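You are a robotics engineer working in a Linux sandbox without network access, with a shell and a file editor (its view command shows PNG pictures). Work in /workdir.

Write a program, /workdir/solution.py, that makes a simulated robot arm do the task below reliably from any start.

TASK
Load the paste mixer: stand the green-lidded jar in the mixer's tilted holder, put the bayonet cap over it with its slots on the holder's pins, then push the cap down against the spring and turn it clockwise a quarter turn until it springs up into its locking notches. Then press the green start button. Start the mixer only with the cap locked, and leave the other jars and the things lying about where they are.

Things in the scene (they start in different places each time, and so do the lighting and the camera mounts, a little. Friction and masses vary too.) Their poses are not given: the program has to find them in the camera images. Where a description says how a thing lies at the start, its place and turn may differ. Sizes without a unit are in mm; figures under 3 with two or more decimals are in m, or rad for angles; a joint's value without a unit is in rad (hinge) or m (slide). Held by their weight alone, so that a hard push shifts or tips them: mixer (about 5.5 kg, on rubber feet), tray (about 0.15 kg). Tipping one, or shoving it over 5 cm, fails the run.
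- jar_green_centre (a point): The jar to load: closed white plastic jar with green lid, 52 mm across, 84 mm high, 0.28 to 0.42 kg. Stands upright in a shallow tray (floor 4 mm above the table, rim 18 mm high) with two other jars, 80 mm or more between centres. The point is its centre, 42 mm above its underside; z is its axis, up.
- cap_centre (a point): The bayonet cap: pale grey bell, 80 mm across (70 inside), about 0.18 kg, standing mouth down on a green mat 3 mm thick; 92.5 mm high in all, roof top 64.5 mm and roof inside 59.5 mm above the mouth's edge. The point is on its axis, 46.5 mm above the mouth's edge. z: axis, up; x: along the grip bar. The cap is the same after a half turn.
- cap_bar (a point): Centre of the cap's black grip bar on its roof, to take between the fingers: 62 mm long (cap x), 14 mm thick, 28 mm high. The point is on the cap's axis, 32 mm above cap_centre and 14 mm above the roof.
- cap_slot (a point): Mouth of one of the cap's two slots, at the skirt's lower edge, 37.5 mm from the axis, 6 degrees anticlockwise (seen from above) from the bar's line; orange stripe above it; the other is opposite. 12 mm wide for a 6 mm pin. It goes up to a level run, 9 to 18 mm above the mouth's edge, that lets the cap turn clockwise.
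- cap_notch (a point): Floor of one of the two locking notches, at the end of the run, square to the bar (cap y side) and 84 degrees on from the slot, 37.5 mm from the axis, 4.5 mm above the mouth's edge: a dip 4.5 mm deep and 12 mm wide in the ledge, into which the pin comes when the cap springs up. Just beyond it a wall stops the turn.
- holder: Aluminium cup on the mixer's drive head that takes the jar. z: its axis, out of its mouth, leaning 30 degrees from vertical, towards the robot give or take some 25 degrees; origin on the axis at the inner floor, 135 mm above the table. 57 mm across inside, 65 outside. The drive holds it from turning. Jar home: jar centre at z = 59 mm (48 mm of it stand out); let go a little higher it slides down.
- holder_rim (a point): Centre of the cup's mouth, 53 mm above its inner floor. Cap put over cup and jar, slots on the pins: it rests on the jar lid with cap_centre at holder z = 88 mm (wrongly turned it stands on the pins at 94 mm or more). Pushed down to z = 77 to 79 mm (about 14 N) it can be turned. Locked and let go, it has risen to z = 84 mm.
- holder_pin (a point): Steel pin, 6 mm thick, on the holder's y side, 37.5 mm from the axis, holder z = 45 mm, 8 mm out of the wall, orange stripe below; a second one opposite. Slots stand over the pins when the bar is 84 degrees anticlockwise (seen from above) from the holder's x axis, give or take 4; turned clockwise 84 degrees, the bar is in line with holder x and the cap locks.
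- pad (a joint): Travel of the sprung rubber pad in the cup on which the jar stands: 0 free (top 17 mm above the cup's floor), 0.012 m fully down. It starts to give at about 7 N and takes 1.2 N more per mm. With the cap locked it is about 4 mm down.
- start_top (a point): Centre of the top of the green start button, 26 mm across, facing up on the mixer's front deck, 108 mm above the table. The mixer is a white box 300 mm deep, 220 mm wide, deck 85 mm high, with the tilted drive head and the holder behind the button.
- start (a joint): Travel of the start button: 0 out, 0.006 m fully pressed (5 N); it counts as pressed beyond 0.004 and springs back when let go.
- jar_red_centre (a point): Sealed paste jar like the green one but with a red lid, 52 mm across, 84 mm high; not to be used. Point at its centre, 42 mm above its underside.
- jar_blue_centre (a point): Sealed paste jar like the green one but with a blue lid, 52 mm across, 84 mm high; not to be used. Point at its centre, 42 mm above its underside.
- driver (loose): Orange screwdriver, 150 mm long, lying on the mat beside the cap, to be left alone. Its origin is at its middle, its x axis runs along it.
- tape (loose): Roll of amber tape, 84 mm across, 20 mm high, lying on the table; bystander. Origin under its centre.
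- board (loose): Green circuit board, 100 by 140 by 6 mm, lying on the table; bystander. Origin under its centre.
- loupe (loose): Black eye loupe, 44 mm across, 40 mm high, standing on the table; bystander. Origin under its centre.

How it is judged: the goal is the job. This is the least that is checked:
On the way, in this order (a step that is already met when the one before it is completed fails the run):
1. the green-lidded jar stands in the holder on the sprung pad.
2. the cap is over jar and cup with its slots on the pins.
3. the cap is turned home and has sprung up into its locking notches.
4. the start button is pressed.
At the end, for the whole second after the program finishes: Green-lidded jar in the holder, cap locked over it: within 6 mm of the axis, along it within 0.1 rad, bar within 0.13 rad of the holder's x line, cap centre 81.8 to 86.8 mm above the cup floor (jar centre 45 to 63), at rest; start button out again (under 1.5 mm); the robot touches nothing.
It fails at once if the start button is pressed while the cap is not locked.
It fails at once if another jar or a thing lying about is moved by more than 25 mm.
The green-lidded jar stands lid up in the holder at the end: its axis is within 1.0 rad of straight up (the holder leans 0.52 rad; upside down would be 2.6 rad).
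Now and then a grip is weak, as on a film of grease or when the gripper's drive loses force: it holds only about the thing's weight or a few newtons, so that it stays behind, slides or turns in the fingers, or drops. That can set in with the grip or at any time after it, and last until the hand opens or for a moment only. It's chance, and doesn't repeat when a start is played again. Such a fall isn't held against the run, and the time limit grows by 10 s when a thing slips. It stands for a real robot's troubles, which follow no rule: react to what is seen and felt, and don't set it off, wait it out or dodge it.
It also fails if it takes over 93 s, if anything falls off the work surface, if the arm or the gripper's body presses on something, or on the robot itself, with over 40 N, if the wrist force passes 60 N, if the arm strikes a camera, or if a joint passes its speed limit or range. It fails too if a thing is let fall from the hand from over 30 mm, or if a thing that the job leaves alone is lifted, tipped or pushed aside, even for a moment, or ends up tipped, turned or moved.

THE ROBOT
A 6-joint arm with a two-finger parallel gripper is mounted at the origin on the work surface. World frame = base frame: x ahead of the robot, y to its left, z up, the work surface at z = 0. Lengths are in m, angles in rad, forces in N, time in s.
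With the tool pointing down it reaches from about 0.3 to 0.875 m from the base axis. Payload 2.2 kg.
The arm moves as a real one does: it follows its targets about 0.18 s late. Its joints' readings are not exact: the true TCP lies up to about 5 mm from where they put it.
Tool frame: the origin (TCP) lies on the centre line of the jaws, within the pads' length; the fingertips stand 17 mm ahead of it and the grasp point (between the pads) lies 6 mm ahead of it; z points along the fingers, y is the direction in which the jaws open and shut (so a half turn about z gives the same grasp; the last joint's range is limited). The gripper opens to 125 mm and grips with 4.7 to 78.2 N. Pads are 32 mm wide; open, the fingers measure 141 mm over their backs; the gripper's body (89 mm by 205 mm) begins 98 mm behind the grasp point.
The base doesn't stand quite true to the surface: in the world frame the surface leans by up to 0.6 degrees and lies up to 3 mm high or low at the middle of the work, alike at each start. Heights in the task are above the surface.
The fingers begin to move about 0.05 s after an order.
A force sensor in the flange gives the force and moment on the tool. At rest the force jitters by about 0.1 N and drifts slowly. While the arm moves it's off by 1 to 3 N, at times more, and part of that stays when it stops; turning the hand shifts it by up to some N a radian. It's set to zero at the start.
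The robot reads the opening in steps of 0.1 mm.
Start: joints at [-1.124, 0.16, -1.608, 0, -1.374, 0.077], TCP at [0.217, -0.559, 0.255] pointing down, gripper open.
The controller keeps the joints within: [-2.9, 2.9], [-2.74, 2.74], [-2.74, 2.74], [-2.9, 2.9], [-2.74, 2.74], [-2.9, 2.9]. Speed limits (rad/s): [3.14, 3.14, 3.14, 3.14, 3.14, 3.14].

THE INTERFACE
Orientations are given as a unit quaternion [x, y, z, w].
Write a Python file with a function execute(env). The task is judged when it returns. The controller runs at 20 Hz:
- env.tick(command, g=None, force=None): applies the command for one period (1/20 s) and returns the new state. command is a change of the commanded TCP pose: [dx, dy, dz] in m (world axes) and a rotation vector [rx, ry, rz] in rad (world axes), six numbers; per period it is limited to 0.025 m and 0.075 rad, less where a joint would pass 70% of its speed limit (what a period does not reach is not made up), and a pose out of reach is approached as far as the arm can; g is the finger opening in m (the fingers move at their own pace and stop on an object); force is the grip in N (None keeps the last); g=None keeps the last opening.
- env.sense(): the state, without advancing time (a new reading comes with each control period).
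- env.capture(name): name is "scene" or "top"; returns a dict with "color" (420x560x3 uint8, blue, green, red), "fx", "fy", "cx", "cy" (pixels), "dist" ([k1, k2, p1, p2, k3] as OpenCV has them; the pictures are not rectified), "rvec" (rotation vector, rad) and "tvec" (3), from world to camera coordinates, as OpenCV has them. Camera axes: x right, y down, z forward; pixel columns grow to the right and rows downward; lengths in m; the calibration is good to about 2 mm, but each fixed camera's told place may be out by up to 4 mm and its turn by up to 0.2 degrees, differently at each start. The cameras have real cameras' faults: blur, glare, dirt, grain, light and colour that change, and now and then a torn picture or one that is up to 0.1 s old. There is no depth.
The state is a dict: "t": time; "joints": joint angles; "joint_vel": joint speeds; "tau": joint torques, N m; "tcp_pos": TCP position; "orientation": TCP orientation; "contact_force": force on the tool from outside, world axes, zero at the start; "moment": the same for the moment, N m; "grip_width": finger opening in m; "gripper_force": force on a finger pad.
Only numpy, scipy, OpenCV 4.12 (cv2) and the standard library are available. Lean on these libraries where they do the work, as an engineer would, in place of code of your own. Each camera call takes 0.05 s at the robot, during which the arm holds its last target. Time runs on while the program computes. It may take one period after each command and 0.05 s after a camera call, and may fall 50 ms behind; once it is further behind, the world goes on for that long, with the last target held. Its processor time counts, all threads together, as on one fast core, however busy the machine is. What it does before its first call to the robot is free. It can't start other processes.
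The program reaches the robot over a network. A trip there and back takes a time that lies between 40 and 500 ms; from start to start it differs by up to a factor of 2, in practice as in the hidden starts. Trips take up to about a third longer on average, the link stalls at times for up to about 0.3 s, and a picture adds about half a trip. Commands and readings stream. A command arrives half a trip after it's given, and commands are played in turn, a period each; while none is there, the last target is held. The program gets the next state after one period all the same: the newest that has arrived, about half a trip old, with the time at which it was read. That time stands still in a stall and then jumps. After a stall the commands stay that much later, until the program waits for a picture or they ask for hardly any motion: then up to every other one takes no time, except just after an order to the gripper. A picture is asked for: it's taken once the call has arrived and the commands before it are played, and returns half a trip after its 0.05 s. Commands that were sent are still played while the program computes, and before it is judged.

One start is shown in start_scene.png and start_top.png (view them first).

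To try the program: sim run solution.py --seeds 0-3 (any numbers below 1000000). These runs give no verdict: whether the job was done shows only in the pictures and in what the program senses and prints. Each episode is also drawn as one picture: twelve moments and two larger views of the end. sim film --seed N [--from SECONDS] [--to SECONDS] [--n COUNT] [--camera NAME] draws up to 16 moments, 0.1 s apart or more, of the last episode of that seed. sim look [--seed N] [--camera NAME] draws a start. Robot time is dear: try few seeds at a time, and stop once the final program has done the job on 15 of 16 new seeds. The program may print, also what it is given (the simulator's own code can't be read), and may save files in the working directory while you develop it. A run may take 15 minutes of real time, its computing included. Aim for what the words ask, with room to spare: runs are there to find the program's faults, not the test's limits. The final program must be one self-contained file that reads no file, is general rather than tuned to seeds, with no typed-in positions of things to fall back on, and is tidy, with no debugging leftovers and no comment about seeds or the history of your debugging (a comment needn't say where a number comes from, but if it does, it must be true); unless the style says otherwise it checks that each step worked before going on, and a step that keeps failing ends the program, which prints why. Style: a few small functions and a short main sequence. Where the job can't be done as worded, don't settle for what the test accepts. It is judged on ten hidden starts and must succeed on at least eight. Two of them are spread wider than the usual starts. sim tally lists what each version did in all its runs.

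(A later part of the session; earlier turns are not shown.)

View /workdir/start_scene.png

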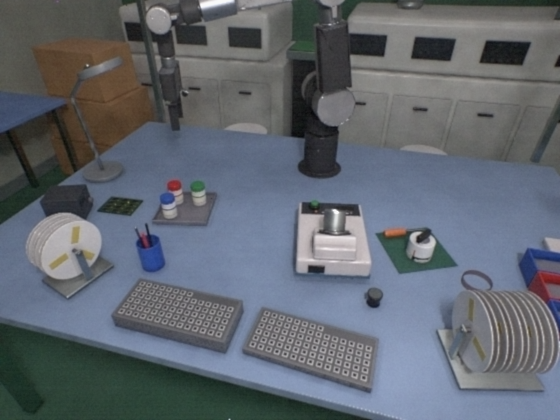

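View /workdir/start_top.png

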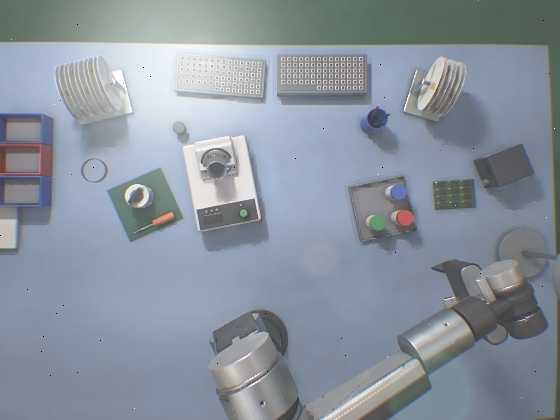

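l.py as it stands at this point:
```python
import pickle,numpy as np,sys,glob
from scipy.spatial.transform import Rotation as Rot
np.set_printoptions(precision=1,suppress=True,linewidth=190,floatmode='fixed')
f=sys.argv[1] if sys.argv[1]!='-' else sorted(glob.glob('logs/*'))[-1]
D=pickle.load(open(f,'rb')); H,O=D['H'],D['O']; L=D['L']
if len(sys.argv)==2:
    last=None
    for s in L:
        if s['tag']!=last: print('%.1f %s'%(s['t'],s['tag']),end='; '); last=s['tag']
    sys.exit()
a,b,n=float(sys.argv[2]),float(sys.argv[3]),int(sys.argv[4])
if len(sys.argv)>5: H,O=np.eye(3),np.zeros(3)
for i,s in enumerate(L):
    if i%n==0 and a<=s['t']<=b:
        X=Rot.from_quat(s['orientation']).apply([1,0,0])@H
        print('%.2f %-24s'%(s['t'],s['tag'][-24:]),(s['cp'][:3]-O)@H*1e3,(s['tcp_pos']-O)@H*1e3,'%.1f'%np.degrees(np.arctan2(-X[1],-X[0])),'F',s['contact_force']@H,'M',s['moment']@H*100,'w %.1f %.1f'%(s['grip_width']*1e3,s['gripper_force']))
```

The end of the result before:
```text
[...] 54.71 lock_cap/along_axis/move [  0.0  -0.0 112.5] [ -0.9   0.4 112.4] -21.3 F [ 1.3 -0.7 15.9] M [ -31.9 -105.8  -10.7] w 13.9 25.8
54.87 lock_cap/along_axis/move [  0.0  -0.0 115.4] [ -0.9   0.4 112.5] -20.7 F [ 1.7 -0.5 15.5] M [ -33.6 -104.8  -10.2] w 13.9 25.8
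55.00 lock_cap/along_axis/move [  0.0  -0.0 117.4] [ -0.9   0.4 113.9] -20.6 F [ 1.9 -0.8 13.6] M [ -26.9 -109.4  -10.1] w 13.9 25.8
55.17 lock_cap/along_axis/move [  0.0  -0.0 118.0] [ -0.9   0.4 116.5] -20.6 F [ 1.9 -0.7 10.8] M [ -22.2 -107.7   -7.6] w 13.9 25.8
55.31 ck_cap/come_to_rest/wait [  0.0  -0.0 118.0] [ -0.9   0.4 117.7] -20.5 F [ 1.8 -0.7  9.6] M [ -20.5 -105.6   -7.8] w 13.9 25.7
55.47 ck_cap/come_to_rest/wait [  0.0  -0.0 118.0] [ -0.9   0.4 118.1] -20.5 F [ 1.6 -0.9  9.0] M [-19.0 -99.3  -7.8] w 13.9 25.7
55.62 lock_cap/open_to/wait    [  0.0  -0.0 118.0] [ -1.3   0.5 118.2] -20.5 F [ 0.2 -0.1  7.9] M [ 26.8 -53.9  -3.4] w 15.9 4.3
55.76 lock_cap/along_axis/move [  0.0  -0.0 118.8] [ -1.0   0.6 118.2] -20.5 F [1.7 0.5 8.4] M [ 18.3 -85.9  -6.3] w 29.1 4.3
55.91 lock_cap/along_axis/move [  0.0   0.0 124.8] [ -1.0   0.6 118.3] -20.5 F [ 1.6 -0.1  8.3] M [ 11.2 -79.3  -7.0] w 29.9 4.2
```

```bash
cd /workdir; python3 l.py logs/220561_10514.pkl 39 42.3 2 w| cut -c1-200;echo; python3 l.py logs/220905_12225.pkl 35.5 39.8 2 w
```

```text
39.02 cap/pick_cap/touch/creep [ 486.8 -406.6   88.9] [ 487.0 -406.6   92.9] -125.1 F [ 0.4 -2.1 -0.3] M [ 4.8  2.6 -1.4] w 31.2 0.0
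39.11 cap/pick_cap/touch/creep [ 486.8 -406.6   87.4] [ 486.9 -406.5   91.5] -125.0 F [ 0.3 -1.5 -0.4] M [ 5.8  1.5 -1.6] w 30.2 0.0
39.22 cap/pick_cap/touch/creep [ 486.8 -406.6   85.9] [ 486.9 -406.4   89.9] -125.0 F [-0.2 -1.6 -0.4] M [ 6.2  1.7 -1.0] w 30.0 0.0
39.32 cap/pick_cap/touch/creep [ 486.8 -406.6   84.4] [ 486.9 -406.5   88.5] -125.0 F [ 0.3 -1.9  0.1] M [ 5.0  2.3 -1.7] w 30.0 0.0
39.42 cap/pick_cap/touch/creep [ 486.8 -406.6   82.9] [ 486.9 -406.5   86.8] -125.0 F [-0.0 -2.3 -0.2] M [ 4.7  0.8 -1.4] w 30.0 0.0
39.52 cap/pick_cap/touch/creep [ 486.8 -406.6   81.4] [ 486.9 -406.5   85.3] -125.0 F [ 0.4 -1.6 -0.5] M [ 4.8  2.3 -2.1] w 30.0 0.0
39.62 cap/pick_cap/touch/creep [ 486.8 -406.6   79.9] [ 487.0 -406.4   83.9] -125.0 F [ 0.3 -1.8 -0.8] M [ 6.8  3.1 -0.1] w 30.0 0.0
39.72 cap/pick_cap/touch/creep [ 486.8 -406.6   78.4] [ 487.0 -406.4   82.5] -125.0 F [ 0.5 -1.9 -0.4] M [ 6.3  1.4 -1.1] w 30.0 0.0
39.82 cap/pick_cap/touch/creep [ 486.8 -406.6   76.9] [ 487.0 -406.5   81.4] -125.0 F [-0.6 -1.2  3.0] M [33.7 25.9 -0.2] w 30.0 1.4
39.92 s/seat_cap/pick_cap/move [ 486.8 -406.6   81.6] [ 487.2 -406.6   81.3] -125.0 F [-1.5 -0.3 10.1] M [75.0 53.9 -1.7] w 30.0 5.1
40.02 s/seat_cap/pick_cap/move [ 486.8 -406.6   81.9] [ 487.2 -406.6   81.2] -125.0 F [-2.2  0.8 13.6] M [99.8 70.8 -2.5] w 30.0 7.0
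40.12 eat_cap/pick_cap/squeeze [ 486.8 -406.6   81.9] [ 487.2 -406.6   81.3] -125.0 F [-1.8  0.2 10.5] M [81.6 63.2 -2.9] w 30.0 5.4
40.22 eat_cap/pick_cap/squeeze [ 486.8 -406.6   81.9] [ 487.0 -406.5   81.3] -125.0 F [-1.6 -0.8  6.9] M [50.1 52.0 -1.2] w 27.0 3.6
40.29 eat_cap/pick_cap/squeeze [ 486.8 -406.6   81.9] [ 487.7 -407.0   81.4] -125.0 F [ 0.9 -3.1  4.3] M [  6.8 -20.2  -3.8] w 20.8 5.6
40.42 ap/pick_cap/squeeze/wait [ 486.8 -406.6   81.9] [ 487.5 -406.7   81.4] -125.0 F [ 0.6 -1.7  3.4] M [32.4 -0.2 -3.6] w 13.8 62.6
40.52 carry/lift_and_move/move [ 486.8 -406.6   84.0] [ 487.4 -406.7   81.4] -125.0 F [ 0.8 -2.0  2.8] M [17.3 -6.3 -3.9] w 13.8 62.6
40.62 carry/lift_and_move/move [ 486.8 -406.6   94.4] [ 487.2 -406.5   81.4] -125.0 F [ 1.3 -2.9 -0.1] M [ -4.7 -13.1  -1.6] w 13.8 62.4
40.72 carry/lift_and_move/move [ 486.8 -406.6  113.1] [ 484.7 -404.6   82.0] -125.0 F [-0.0 -2.2 -4.0] M [ 8.9  6.0 -2.6] w 13.8 62.3
40.82 carry/lift_and_move/move [ 486.8 -406.6  138.1] [ 483.7 -403.7   90.0] -125.0 F [-0.3 -1.3 -5.5] M [10.0  6.3 -1.5] w 13.8 62.3
40.92 carry/lift_and_move/move [ 486.8 -406.6  163.1] [ 485.7 -405.2  110.3] -125.0 F [-0.0 -2.3 -2.4] M [ 4.5  0.8 -1.0] w 13.8 62.3
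41.02 carry/lift_and_move/move [ 487.1 -405.4  187.2] [ 487.0 -406.2  131.9] -125.0 F [-0.0 -1.8 -3.1] M [ 3.3 -1.1 -1.2] w 13.8 62.3
41.12 carry/lift_and_move/move [ 488.7 -397.2  206.0] [ 487.2 -406.3  155.9] -125.0 F [ 1.7 -2.8 -2.6] M [ 6.1  3.2 -2.2] w 13.8 62.3
41.22 carry/lift_and_move/move [ 491.9 -381.2  218.9] [ 487.4 -405.9  179.5] -124.8 F [-0.4 -4.1 -1.5] M [-8.3  4.4 -1.5] w 13.8 62.3
41.31 carry/lift_and_move/move [ 496.4 -358.5  226.7] [ 488.7 -400.3  197.9] -124.1 F [-1.2 -3.2 -2.9] M [-5.4 12.8 -2.8] w 13.8 62.3
41.42 carry/lift_and_move/move [ 501.1 -335.0  233.9] [ 492.9 -384.8  216.8] -122.2 F [-0.5 -2.9 -3.0] M [-10.4   7.6  -3.0] w 13.8 62.3
41.52 carry/lift_and_move/move [ 505.8 -311.5  241.1] [ 495.7 -365.6  225.9] -120.1 F [-1.3 -2.8 -2.5] M [ 3.3 15.6 -1.4] w 13.8 62.3
41.62 carry/lift_and_move/move [ 510.4 -288.0  248.3] [ 499.8 -342.9  234.3] -117.4 F [ 0.8 -2.5 -1.8] M [ 7.6 24.5 -2.0] w 13.8 62.3
41.72 carry/lift_and_move/move [ 515.1 -264.6  255.5] [ 504.2 -319.7  242.1] -114.7 F [ 0.7 -4.0 -2.6] M [ 8.5 31.8 -1.9] w 13.8 62.3
41.82 carry/lift_and_move/move [ 519.8 -241.1  262.7] [ 508.7 -296.2  249.6] -111.9 F [-1.2 -3.0 -1.3] M [10.1 38.9 -2.0] w 13.8 62.3
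41.92 carry/lift_and_move/move [ 524.4 -217.6  269.9] [ 513.2 -272.7  256.9] -109.2 F [ 0.1 -2.4 -3.2] M [10.8 45.3 -1.7] w 13.8 62.3
42.02 carry/lift_and_move/move [ 529.1 -194.1  277.1] [ 517.8 -249.2  264.2] -106.4 F [ 0.7 -1.0 -2.2] M [11.4 54.0 -1.6] w 13.8 62.3
42.12 carry/lift_and_move/move [ 533.8 -170.6  284.3] [ 522.7 -223.7  272.1] -103.5 F [-1.0 -3.8 -1.6] M [ 9.6 62.8 -2.6] w 13.8 62.3
42.23 carry/lift_and_move/move [ 538.5 -147.2  291.5] [ 527.4 -199.6  279.2] -100.8 F [-0.9 -2.3 -2.1] M [16.2 67.9 -1.4] w 13.8 62.3

35.57 p/pick_cap/pick_cap/move [406.3 264.3  95.2] [405.9 264.1  94.6] -166.0 F [ 0.9  0.8 -0.5] M [12.0 -4.3  2.9] w 85.0 0.0
35.66 p/pick_cap/pick_cap/move [406.3 264.3  95.2] [405.9 264.1  94.6] -159.2 F [ 1.2  2.2 -0.9] M [13.4 -4.7  4.2] w 85.0 0.0
35.77 p/pick_cap/pick_cap/move [406.3 264.3  95.2] [405.9 264.1  94.6] -151.6 F [ 0.6  1.3 -0.3] M [14.6 -3.0  4.9] w 85.0 0.0
35.86 at_cap/pick_cap/pick_cap [406.3 264.3  95.2] [405.9 264.1  94.6] -146.5 F [ 1.6  1.6 -1.1] M [14.6 -3.5  4.2] w 85.0 0.0
35.97 cap/pick_cap/touch/creep [406.3 264.3  93.7] [405.9 264.1  94.6] -142.6 F [ 0.8  1.8 -0.1] M [15.6 -3.0  5.4] w 84.6 0.0
36.07 cap/pick_cap/touch/creep [406.3 264.3  92.2] [405.9 264.1  94.6] -141.0 F [ 1.1  2.0 -0.4] M [13.8 -3.6  3.3] w 65.9 0.0
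36.17 cap/pick_cap/touch/creep [406.3 264.3  90.7] [406.3 264.5  94.3] -140.3 F [ 1.2  2.1 -0.7] M [15.1 -4.6  3.1] w 39.8 0.0
36.27 cap/pick_cap/touch/creep [406.3 264.3  89.2] [406.4 264.6  93.1] -140.1 F [ 1.5  2.3 -0.6] M [15.8 -3.9  3.9] w 31.2 0.0
36.36 cap/pick_cap/touch/creep [406.3 264.3  87.7] [406.3 264.4  91.6] -140.0 F [ 1.4  2.6 -0.1] M [15.5 -3.9  3.8] w 30.1 0.0
36.47 cap/pick_cap/touch/creep [406.3 264.3  86.2] [406.3 264.4  90.0] -139.9 F [1.1 2.4 0.3] M [14.9 -2.6  3.1] w 30.0 0.0
36.57 cap/pick_cap/touch/creep [406.3 264.3  84.7] [406.4 264.5  88.6] -139.9 F [0.7 2.6 0.1] M [16.9 -2.1  3.7] w 30.0 0.0
36.67 cap/pick_cap/touch/creep [406.3 264.3  83.2] [406.4 264.5  87.1] -139.9 F [ 1.1  2.0 -0.1] M [16.0 -4.0  3.5] w 30.0 0.0
36.77 cap/pick_cap/touch/creep [406.3 264.3  81.7] [406.4 264.5  85.6] -139.9 F [ 1.6  2.5 -0.1] M [15.7 -4.3  4.3] w 30.0 0.0
36.86 cap/pick_cap/touch/creep [406.3 264.3  85.5] [406.7 264.7  85.4] -139.9 F [-1.3  1.1  9.0] M [-0.9 66.8  8.8] w 30.0 4.4
36.97 p/pick_cap/pick_cap/move [406.3 264.3  85.8] [406.7 264.7  85.3] -139.9 F [-3.6  0.3 19.0] M [ -9.5 139.6  10.9] w 30.0 9.6
37.06 ick_cap/pick_cap/squeeze [406.3 264.3  86.0] [406.7 264.7  85.3] -139.9 F [-3.3  0.2 17.5] M [-11.9 129.0  10.6] w 30.0 8.8
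37.16 ick_cap/pick_cap/squeeze [406.3 264.3  86.0] [406.6 264.7  85.4] -139.9 F [-1.8  1.2 10.2] M [-1.4 72.8  8.3] w 30.0 5.1
37.26 ick_cap/pick_cap/squeeze [406.3 264.3  86.0] [406.7 265.3  85.4] -139.9 F [-0.0  3.4  5.2] M [45.1 32.1  4.7] w 27.0 2.6
37.36 ap/pick_cap/squeeze/wait [406.3 264.3  86.0] [407.3 264.7  85.4] -140.0 F [1.9 2.0 3.9] M [ 12.2 -24.0   1.6] w 17.9 3.9
37.47 ap/pick_cap/squeeze/wait [406.3 264.3  86.0] [407.0 265.0  85.5] -139.9 F [1.3 2.6 1.6] M [35.5 -4.5  3.3] w 13.8 60.1
37.57 eat_cap/pick_cap/open_to [406.3 264.3  86.0] [406.8 265.0  85.5] -139.9 F [1.7 3.2 1.2] M [ 43.1 -17.0   0.8] w 13.8 60.2
37.67 ap/pick_cap/open_to/wait [406.3 264.3  86.0] [406.5 264.7  85.5] -139.9 F [ 2.0  3.5 -1.2] M [ 27.7 -16.5   3.3] w 14.0 4.4
37.77 ap/pick_cap/open_to/wait [406.3 264.3  86.0] [406.0 264.1  85.5] -139.9 F [1.8 1.9 0.3] M [  0.7 -17.6   3.8] w 27.0 0.7
37.86 s/seat_cap/pick_cap/move [408.9 266.4  86.0] [406.0 264.1  85.6] -139.9 F [ 1.8  1.7 -0.1] M [  3.1 -17.5   3.8] w 29.6 0.4
37.97 ck_cap/come_to_rest/wait [410.1 267.5  86.0] [405.9 264.2  85.6] -139.9 F [ 0.8  2.5 -0.3] M [17.5 -0.6  3.7] w 29.9 0.2
38.07 ck_cap/come_to_rest/wait [410.1 267.5  86.0] [406.4 264.6  85.5] -139.9 F [-0.3  1.3  1.7] M [ 0.3 27.1  6.3] w 30.0 1.0
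38.17 ck_cap/come_to_rest/wait [410.1 267.5  86.0] [408.5 266.3  85.6] -139.9 F [ 0.8  2.3 -0.1] M [16.7 -4.7  4.1] w 30.0 0.0
38.26 ck_cap/come_to_rest/wait [410.1 267.5  86.0] [409.3 266.9  85.7] -139.9 F [ 1.1  2.1 -0.5] M [15.3 -2.1  3.3] w 30.0 0.0
38.37 eat_cap/pick_cap/squeeze [410.1 267.5  86.0] [409.6 267.2  85.7] -139.9 F [ 0.6  2.4 -0.5] M [15.6 -3.1  2.3] w 30.0 0.0
38.46 eat_cap/pick_cap/squeeze [410.1 267.5  86.0] [409.8 267.4  85.9] -139.9 F [ 0.8  2.3 -0.7] M [14.2 -1.7  3.4] w 30.0 0.0
38.57 eat_cap/pick_cap/squeeze [410.1 267.5  86.0] [409.9 267.6  85.9] -139.9 F [ 0.5  2.5 -0.9] M [20.1  2.9  2.8] w 21.9 0.0
38.66 ap/pick_cap/squeeze/wait [410.1 267.5  86.0] [409.9 267.5  86.0] -139.9 F [0.8 2.1 0.6] M [24.4 17.7  5.0] w 13.8 60.0
38.76 ap/pick_cap/squeeze/wait [410.1 267.5  86.0] [410.0 267.5  86.0] -139.9 F [1.0 2.1 0.3] M [19.0  1.8  4.1] w 13.8 60.0
38.87 carry/lift_and_move/move [410.1 267.5  92.2] [410.0 267.6  86.0] -139.9 F [ 1.1  2.0 -0.4] M [12.5 -2.8  2.4] w 13.8 60.0
38.97 carry/lift_and_move/move [410.1 267.5 106.8] [410.0 267.6  86.0] -139.9 F [ 1.0  1.7 -0.9] M [ 7.4 -4.0  3.7] w 13.8 60.0
39.07 carry/lift_and_move/move [410.1 267.5 129.7] [409.0 266.9  87.9] -139.9 F [ 1.0  2.3 -4.1] M [13.0  0.2  3.7] w 13.8 60.0
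39.16 carry/lift_and_move/move [410.1 267.5 154.7] [408.6 266.7  97.0] -139.9 F [ 1.0  1.6 -4.8] M [15.5 -0.9  2.3] w 13.8 60.0
39.27 carry/lift_and_move/move [410.1 267.5 179.7] [409.7 267.6 116.8] -139.9 F [ 0.8  2.9 -3.4] M [15.6 -3.2  2.9] w 13.8 60.0
39.36 carry/lift_and_move/move [413.3 264.9 202.3] [410.4 268.1 137.6] -139.9 F [ 1.8  1.6 -2.7] M [14.7 -3.2  3.1] w 13.8 60.0
39.47 carry/lift_and_move/move [422.1 257.6 220.4] [410.8 268.4 163.8] -139.9 F [ 1.4  1.1 -3.0] M [12.3 -1.9  2.5] w 13.8 60.0
39.57 carry/lift_and_move/move [436.6 245.6 234.0] [412.6 268.2 187.3] -139.3 F [ 1.5  3.9 -2.3] M [27.5  8.4  2.5] w 13.8 60.0
39.67 carry/lift_and_move/move [453.7 231.5 245.6] [418.7 263.7 207.7] -137.7 F [-0.5  3.6 -1.0] M [23.9 10.9  3.6] w 13.8 60.0
39.76 carry/lift_and_move/move [470.8 217.4 257.2] [428.1 255.4 223.4] -135.4 F [-1.1  2.9 -0.6] M [17.0 31.5  5.4] w 13.8 60.0
```

```bash
cd /workdir; python3 l.py logs/220561_10514.pkl 42.3 43.6 1 | cut -c1-200; cat > pk.py <<'E'
import pickle,sys,numpy as np
for f in sys.argv[1:]:
    L=pickle.load(open(f,'rb'))['L']; F=np.array([s['contact_force'] for s in L]); n=np.linalg.norm(F,axis=1); out=[]
    for _ in range(3):
        i=n.argmax(); out.append('%.0fN t=%.1f %s'%(n[i],L[i]['t'],L[i]['tag'][-45:])); n[max(i-30,0):i+30]=0
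    print(f,out)
E
python3 pk.py logs/220905_12225.pkl logs/220700_11369.pkl logs/220390_6108.pkl logs/220406_6109.pkl logs/220387_6110.pkl logs/220285_1900.pkl
```

```text
42.32 carry/lift_and_move/move [ 13.9 149.2 197.8] [ 25.6 204.7 189.7] 87.3 F [ 0.5  3.5 -1.9] M [ -4.2 -77.0  -4.5] w 13.8 62.3
42.38 carry/lift_and_move/move [ 11.1 137.3 200.4] [ 22.5 190.9 192.7] 88.9 F [-0.5  3.5 -1.9] M [ -4.9 -81.1  -4.6] w 13.8 62.3
42.42 carry/lift_and_move/move [  8.3 125.4 202.9] [ 19.8 179.0 195.3] 90.2 F [ 1.2  2.4 -1.3] M [ -3.4 -84.7  -4.0] w 13.8 62.3
42.47 carry/lift_and_move/move [  5.7 113.4 205.3] [ 17.6 169.1 197.4] 91.4 F [ 1.9  1.9 -2.1] M [ -3.3 -87.4  -4.7] w 13.8 62.3
42.52 carry/lift_and_move/move [  3.7 101.3 207.2] [ 14.4 155.4 200.4] 92.9 F [ 1.2  1.1 -1.9] M [ -4.9 -91.2  -4.5] w 13.8 62.3
42.58 carry/lift_and_move/move [  2.1  89.2 208.6] [ 11.8 143.6 203.0] 94.3 F [ 1.4  1.7 -2.1] M [ -4.5 -93.8  -4.5] w 13.8 62.3
42.62 carry/lift_and_move/move [  0.9  76.9 209.7] [  9.7 133.6 205.1] 95.3 F [ 0.4  1.0 -1.6] M [ -3.3 -96.9  -4.4] w 13.8 62.3
42.67 carry/lift_and_move/move [  0.2  64.6 210.3] [  6.9 119.8 207.8] 96.7 F [ 0.9  3.1 -2.6] M [  -3.5 -100.8   -3.9] w 13.8 62.3
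42.73 carry/lift_and_move/move [ -0.0  52.1 210.5] [  4.9 107.8 209.7] 97.7 F [ 0.2  3.4 -1.5] M [  -3.6 -101.4   -3.8] w 13.8 62.3
42.77 carry/lift_and_move/move [  0.0  39.6 210.5] [  3.5  97.8 211.1] 98.4 F [ 1.4  2.2 -2.5] M [  -3.0 -103.7   -5.1] w 13.8 62.3
42.82 carry/lift_and_move/move [  0.0  27.8 210.5] [  2.2  85.5 212.4] 99.0 F [ 0.4  2.6 -2.4] M [  -2.6 -107.0   -4.3] w 13.8 62.3
42.88 carry/lift_and_move/move [  0.0  18.1 210.5] [  1.2  71.2 213.3] 99.6 F [ 1.7  3.2 -2.7] M [  -4.4 -106.9   -2.7] w 13.8 62.3
42.92 carry/lift_and_move/move [  0.0  10.4 210.5] [  0.7  58.9 213.8] 99.9 F [ 1.8  2.8 -2.5] M [  -5.5 -107.0   -4.9] w 13.9 33.8
42.98 carry/lift_and_move/move [  0.0   4.9 210.5] [  0.4  46.8 214.1] 100.1 F [ 0.9  3.1 -2.8] M [  -8.6 -108.2   -4.6] w 13.9 18.6
43.01 carry/lift_and_move/move [  0.0   1.4 210.5] [  0.2  39.2 214.4] 100.2 F [ 2.0  2.7 -1.6] M [  -9.4 -114.8   -4.2] w 13.9 17.5
43.08 carry/lift_and_move/move [  0.0   0.0 210.5] [ -0.4  25.4 214.8] 100.3 F [ 0.2 -0.1 -1.6] M [ -33.6 -101.2   -4.5] w 13.8 60.0
43.12 ift_and_move/settle/wait [  0.0   0.0 210.5] [  0.1  18.5 214.6] 100.4 F [ 1.8  0.4 -2.2] M [ -22.4 -111.7   -4.9] w 13.8 60.0
43.17 ift_and_move/settle/wait [  0.0   0.0 210.5] [  0.8  10.9 214.0] 100.4 F [ 1.7  0.9 -2.8] M [ -19.8 -114.1   -3.2] w 13.8 60.0
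43.21 ift_and_move/settle/wait [  0.0   0.0 210.5] [  1.1   7.7 213.8] 100.5 F [ 1.9  1.1 -1.7] M [ -21.5 -112.9   -3.8] w 13.8 60.0
43.27 ift_and_move/settle/wait [  0.0   0.0 210.5] [  1.1   4.3 213.6] 100.5 F [ 1.3  2.0 -1.2] M [ -16.9 -108.2   -4.2] w 13.8 60.0
43.33 ift_and_move/settle/wait [  0.0   0.0 210.5] [  1.1   2.8 212.8] 100.5 F [ 1.9  2.6 -2.5] M [  -7.3 -111.0   -4.4] w 13.8 60.0
43.38 ift_and_move/settle/wait [  0.0   0.0 210.5] [  1.1   2.0 212.2] 100.4 F [ 1.5  2.4 -2.0] M [  -7.6 -112.3   -4.4] w 13.8 60.0
43.42 ift_and_move/settle/wait [  0.0   0.0 210.5] [  0.9   1.7 211.8] 100.4 F [ 1.9  2.3 -1.9] M [  -6.2 -111.1   -4.3] w 13.8 60.0
43.47 ift_and_move/settle/wait [  0.0   0.0 210.5] [  0.7   1.5 211.4] 100.4 F [ 1.6  2.0 -1.8] M [  -5.0 -109.8   -3.7] w 13.8 60.0
43.52 ift_and_move/settle/wait [  0.0   0.0 210.5] [  0.5   1.3 211.1] 100.4 F [ 1.6  2.2 -2.2] M [  -3.8 -109.6   -3.3] w 13.8 60.0
43.56 ift_and_move/settle/wait [  0.0   0.0 210.5] [  0.4   1.2 210.9] 100.4 F [ 2.0  2.5 -2.0] M [  -3.4 -111.4   -4.6] w 13.8 60.0
logs/220905_12225.pkl ['51N t=15.4 feel_cup/along_axis/move', '26N t=62.1 press_start/move', '20N t=37.0 with_retries/seat_cap/pick_cap/pick_cap/move']
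logs/220700_11369.pkl ['24N t=58.1 press_start/move', '20N t=15.5 feel_cup/along_axis/move', '16N t=11.4 feel_cup/move']
logs/220390_6108.pkl ['37N t=51.0 with_retries/look_again/release', '37N t=61.3 with_retries/look_again/release', '29N t=72.0 eat_cap/pick_cap/stand_up/descend/touch/creep']
logs/220406_6109.pkl ['34N t=15.8 feel_cup/along_axis/move', '24N t=87.1 press_start/move', '21N t=66.6 with_retries/seat_cap/pick_cap/move']
logs/220387_6110.pkl ['29N t=15.9 feel_cup/along_axis/move', '28N t=70.5 press_start/move', '21N t=37.9 with_retries/seat_cap/pick_cap/move']
logs/220285_1900.pkl ['30N t=15.3 feel_cup/along_axis/move', '22N t=88.6 press_start/move', '19N t=81.6 lock_cap/push_and_turn/move']
```

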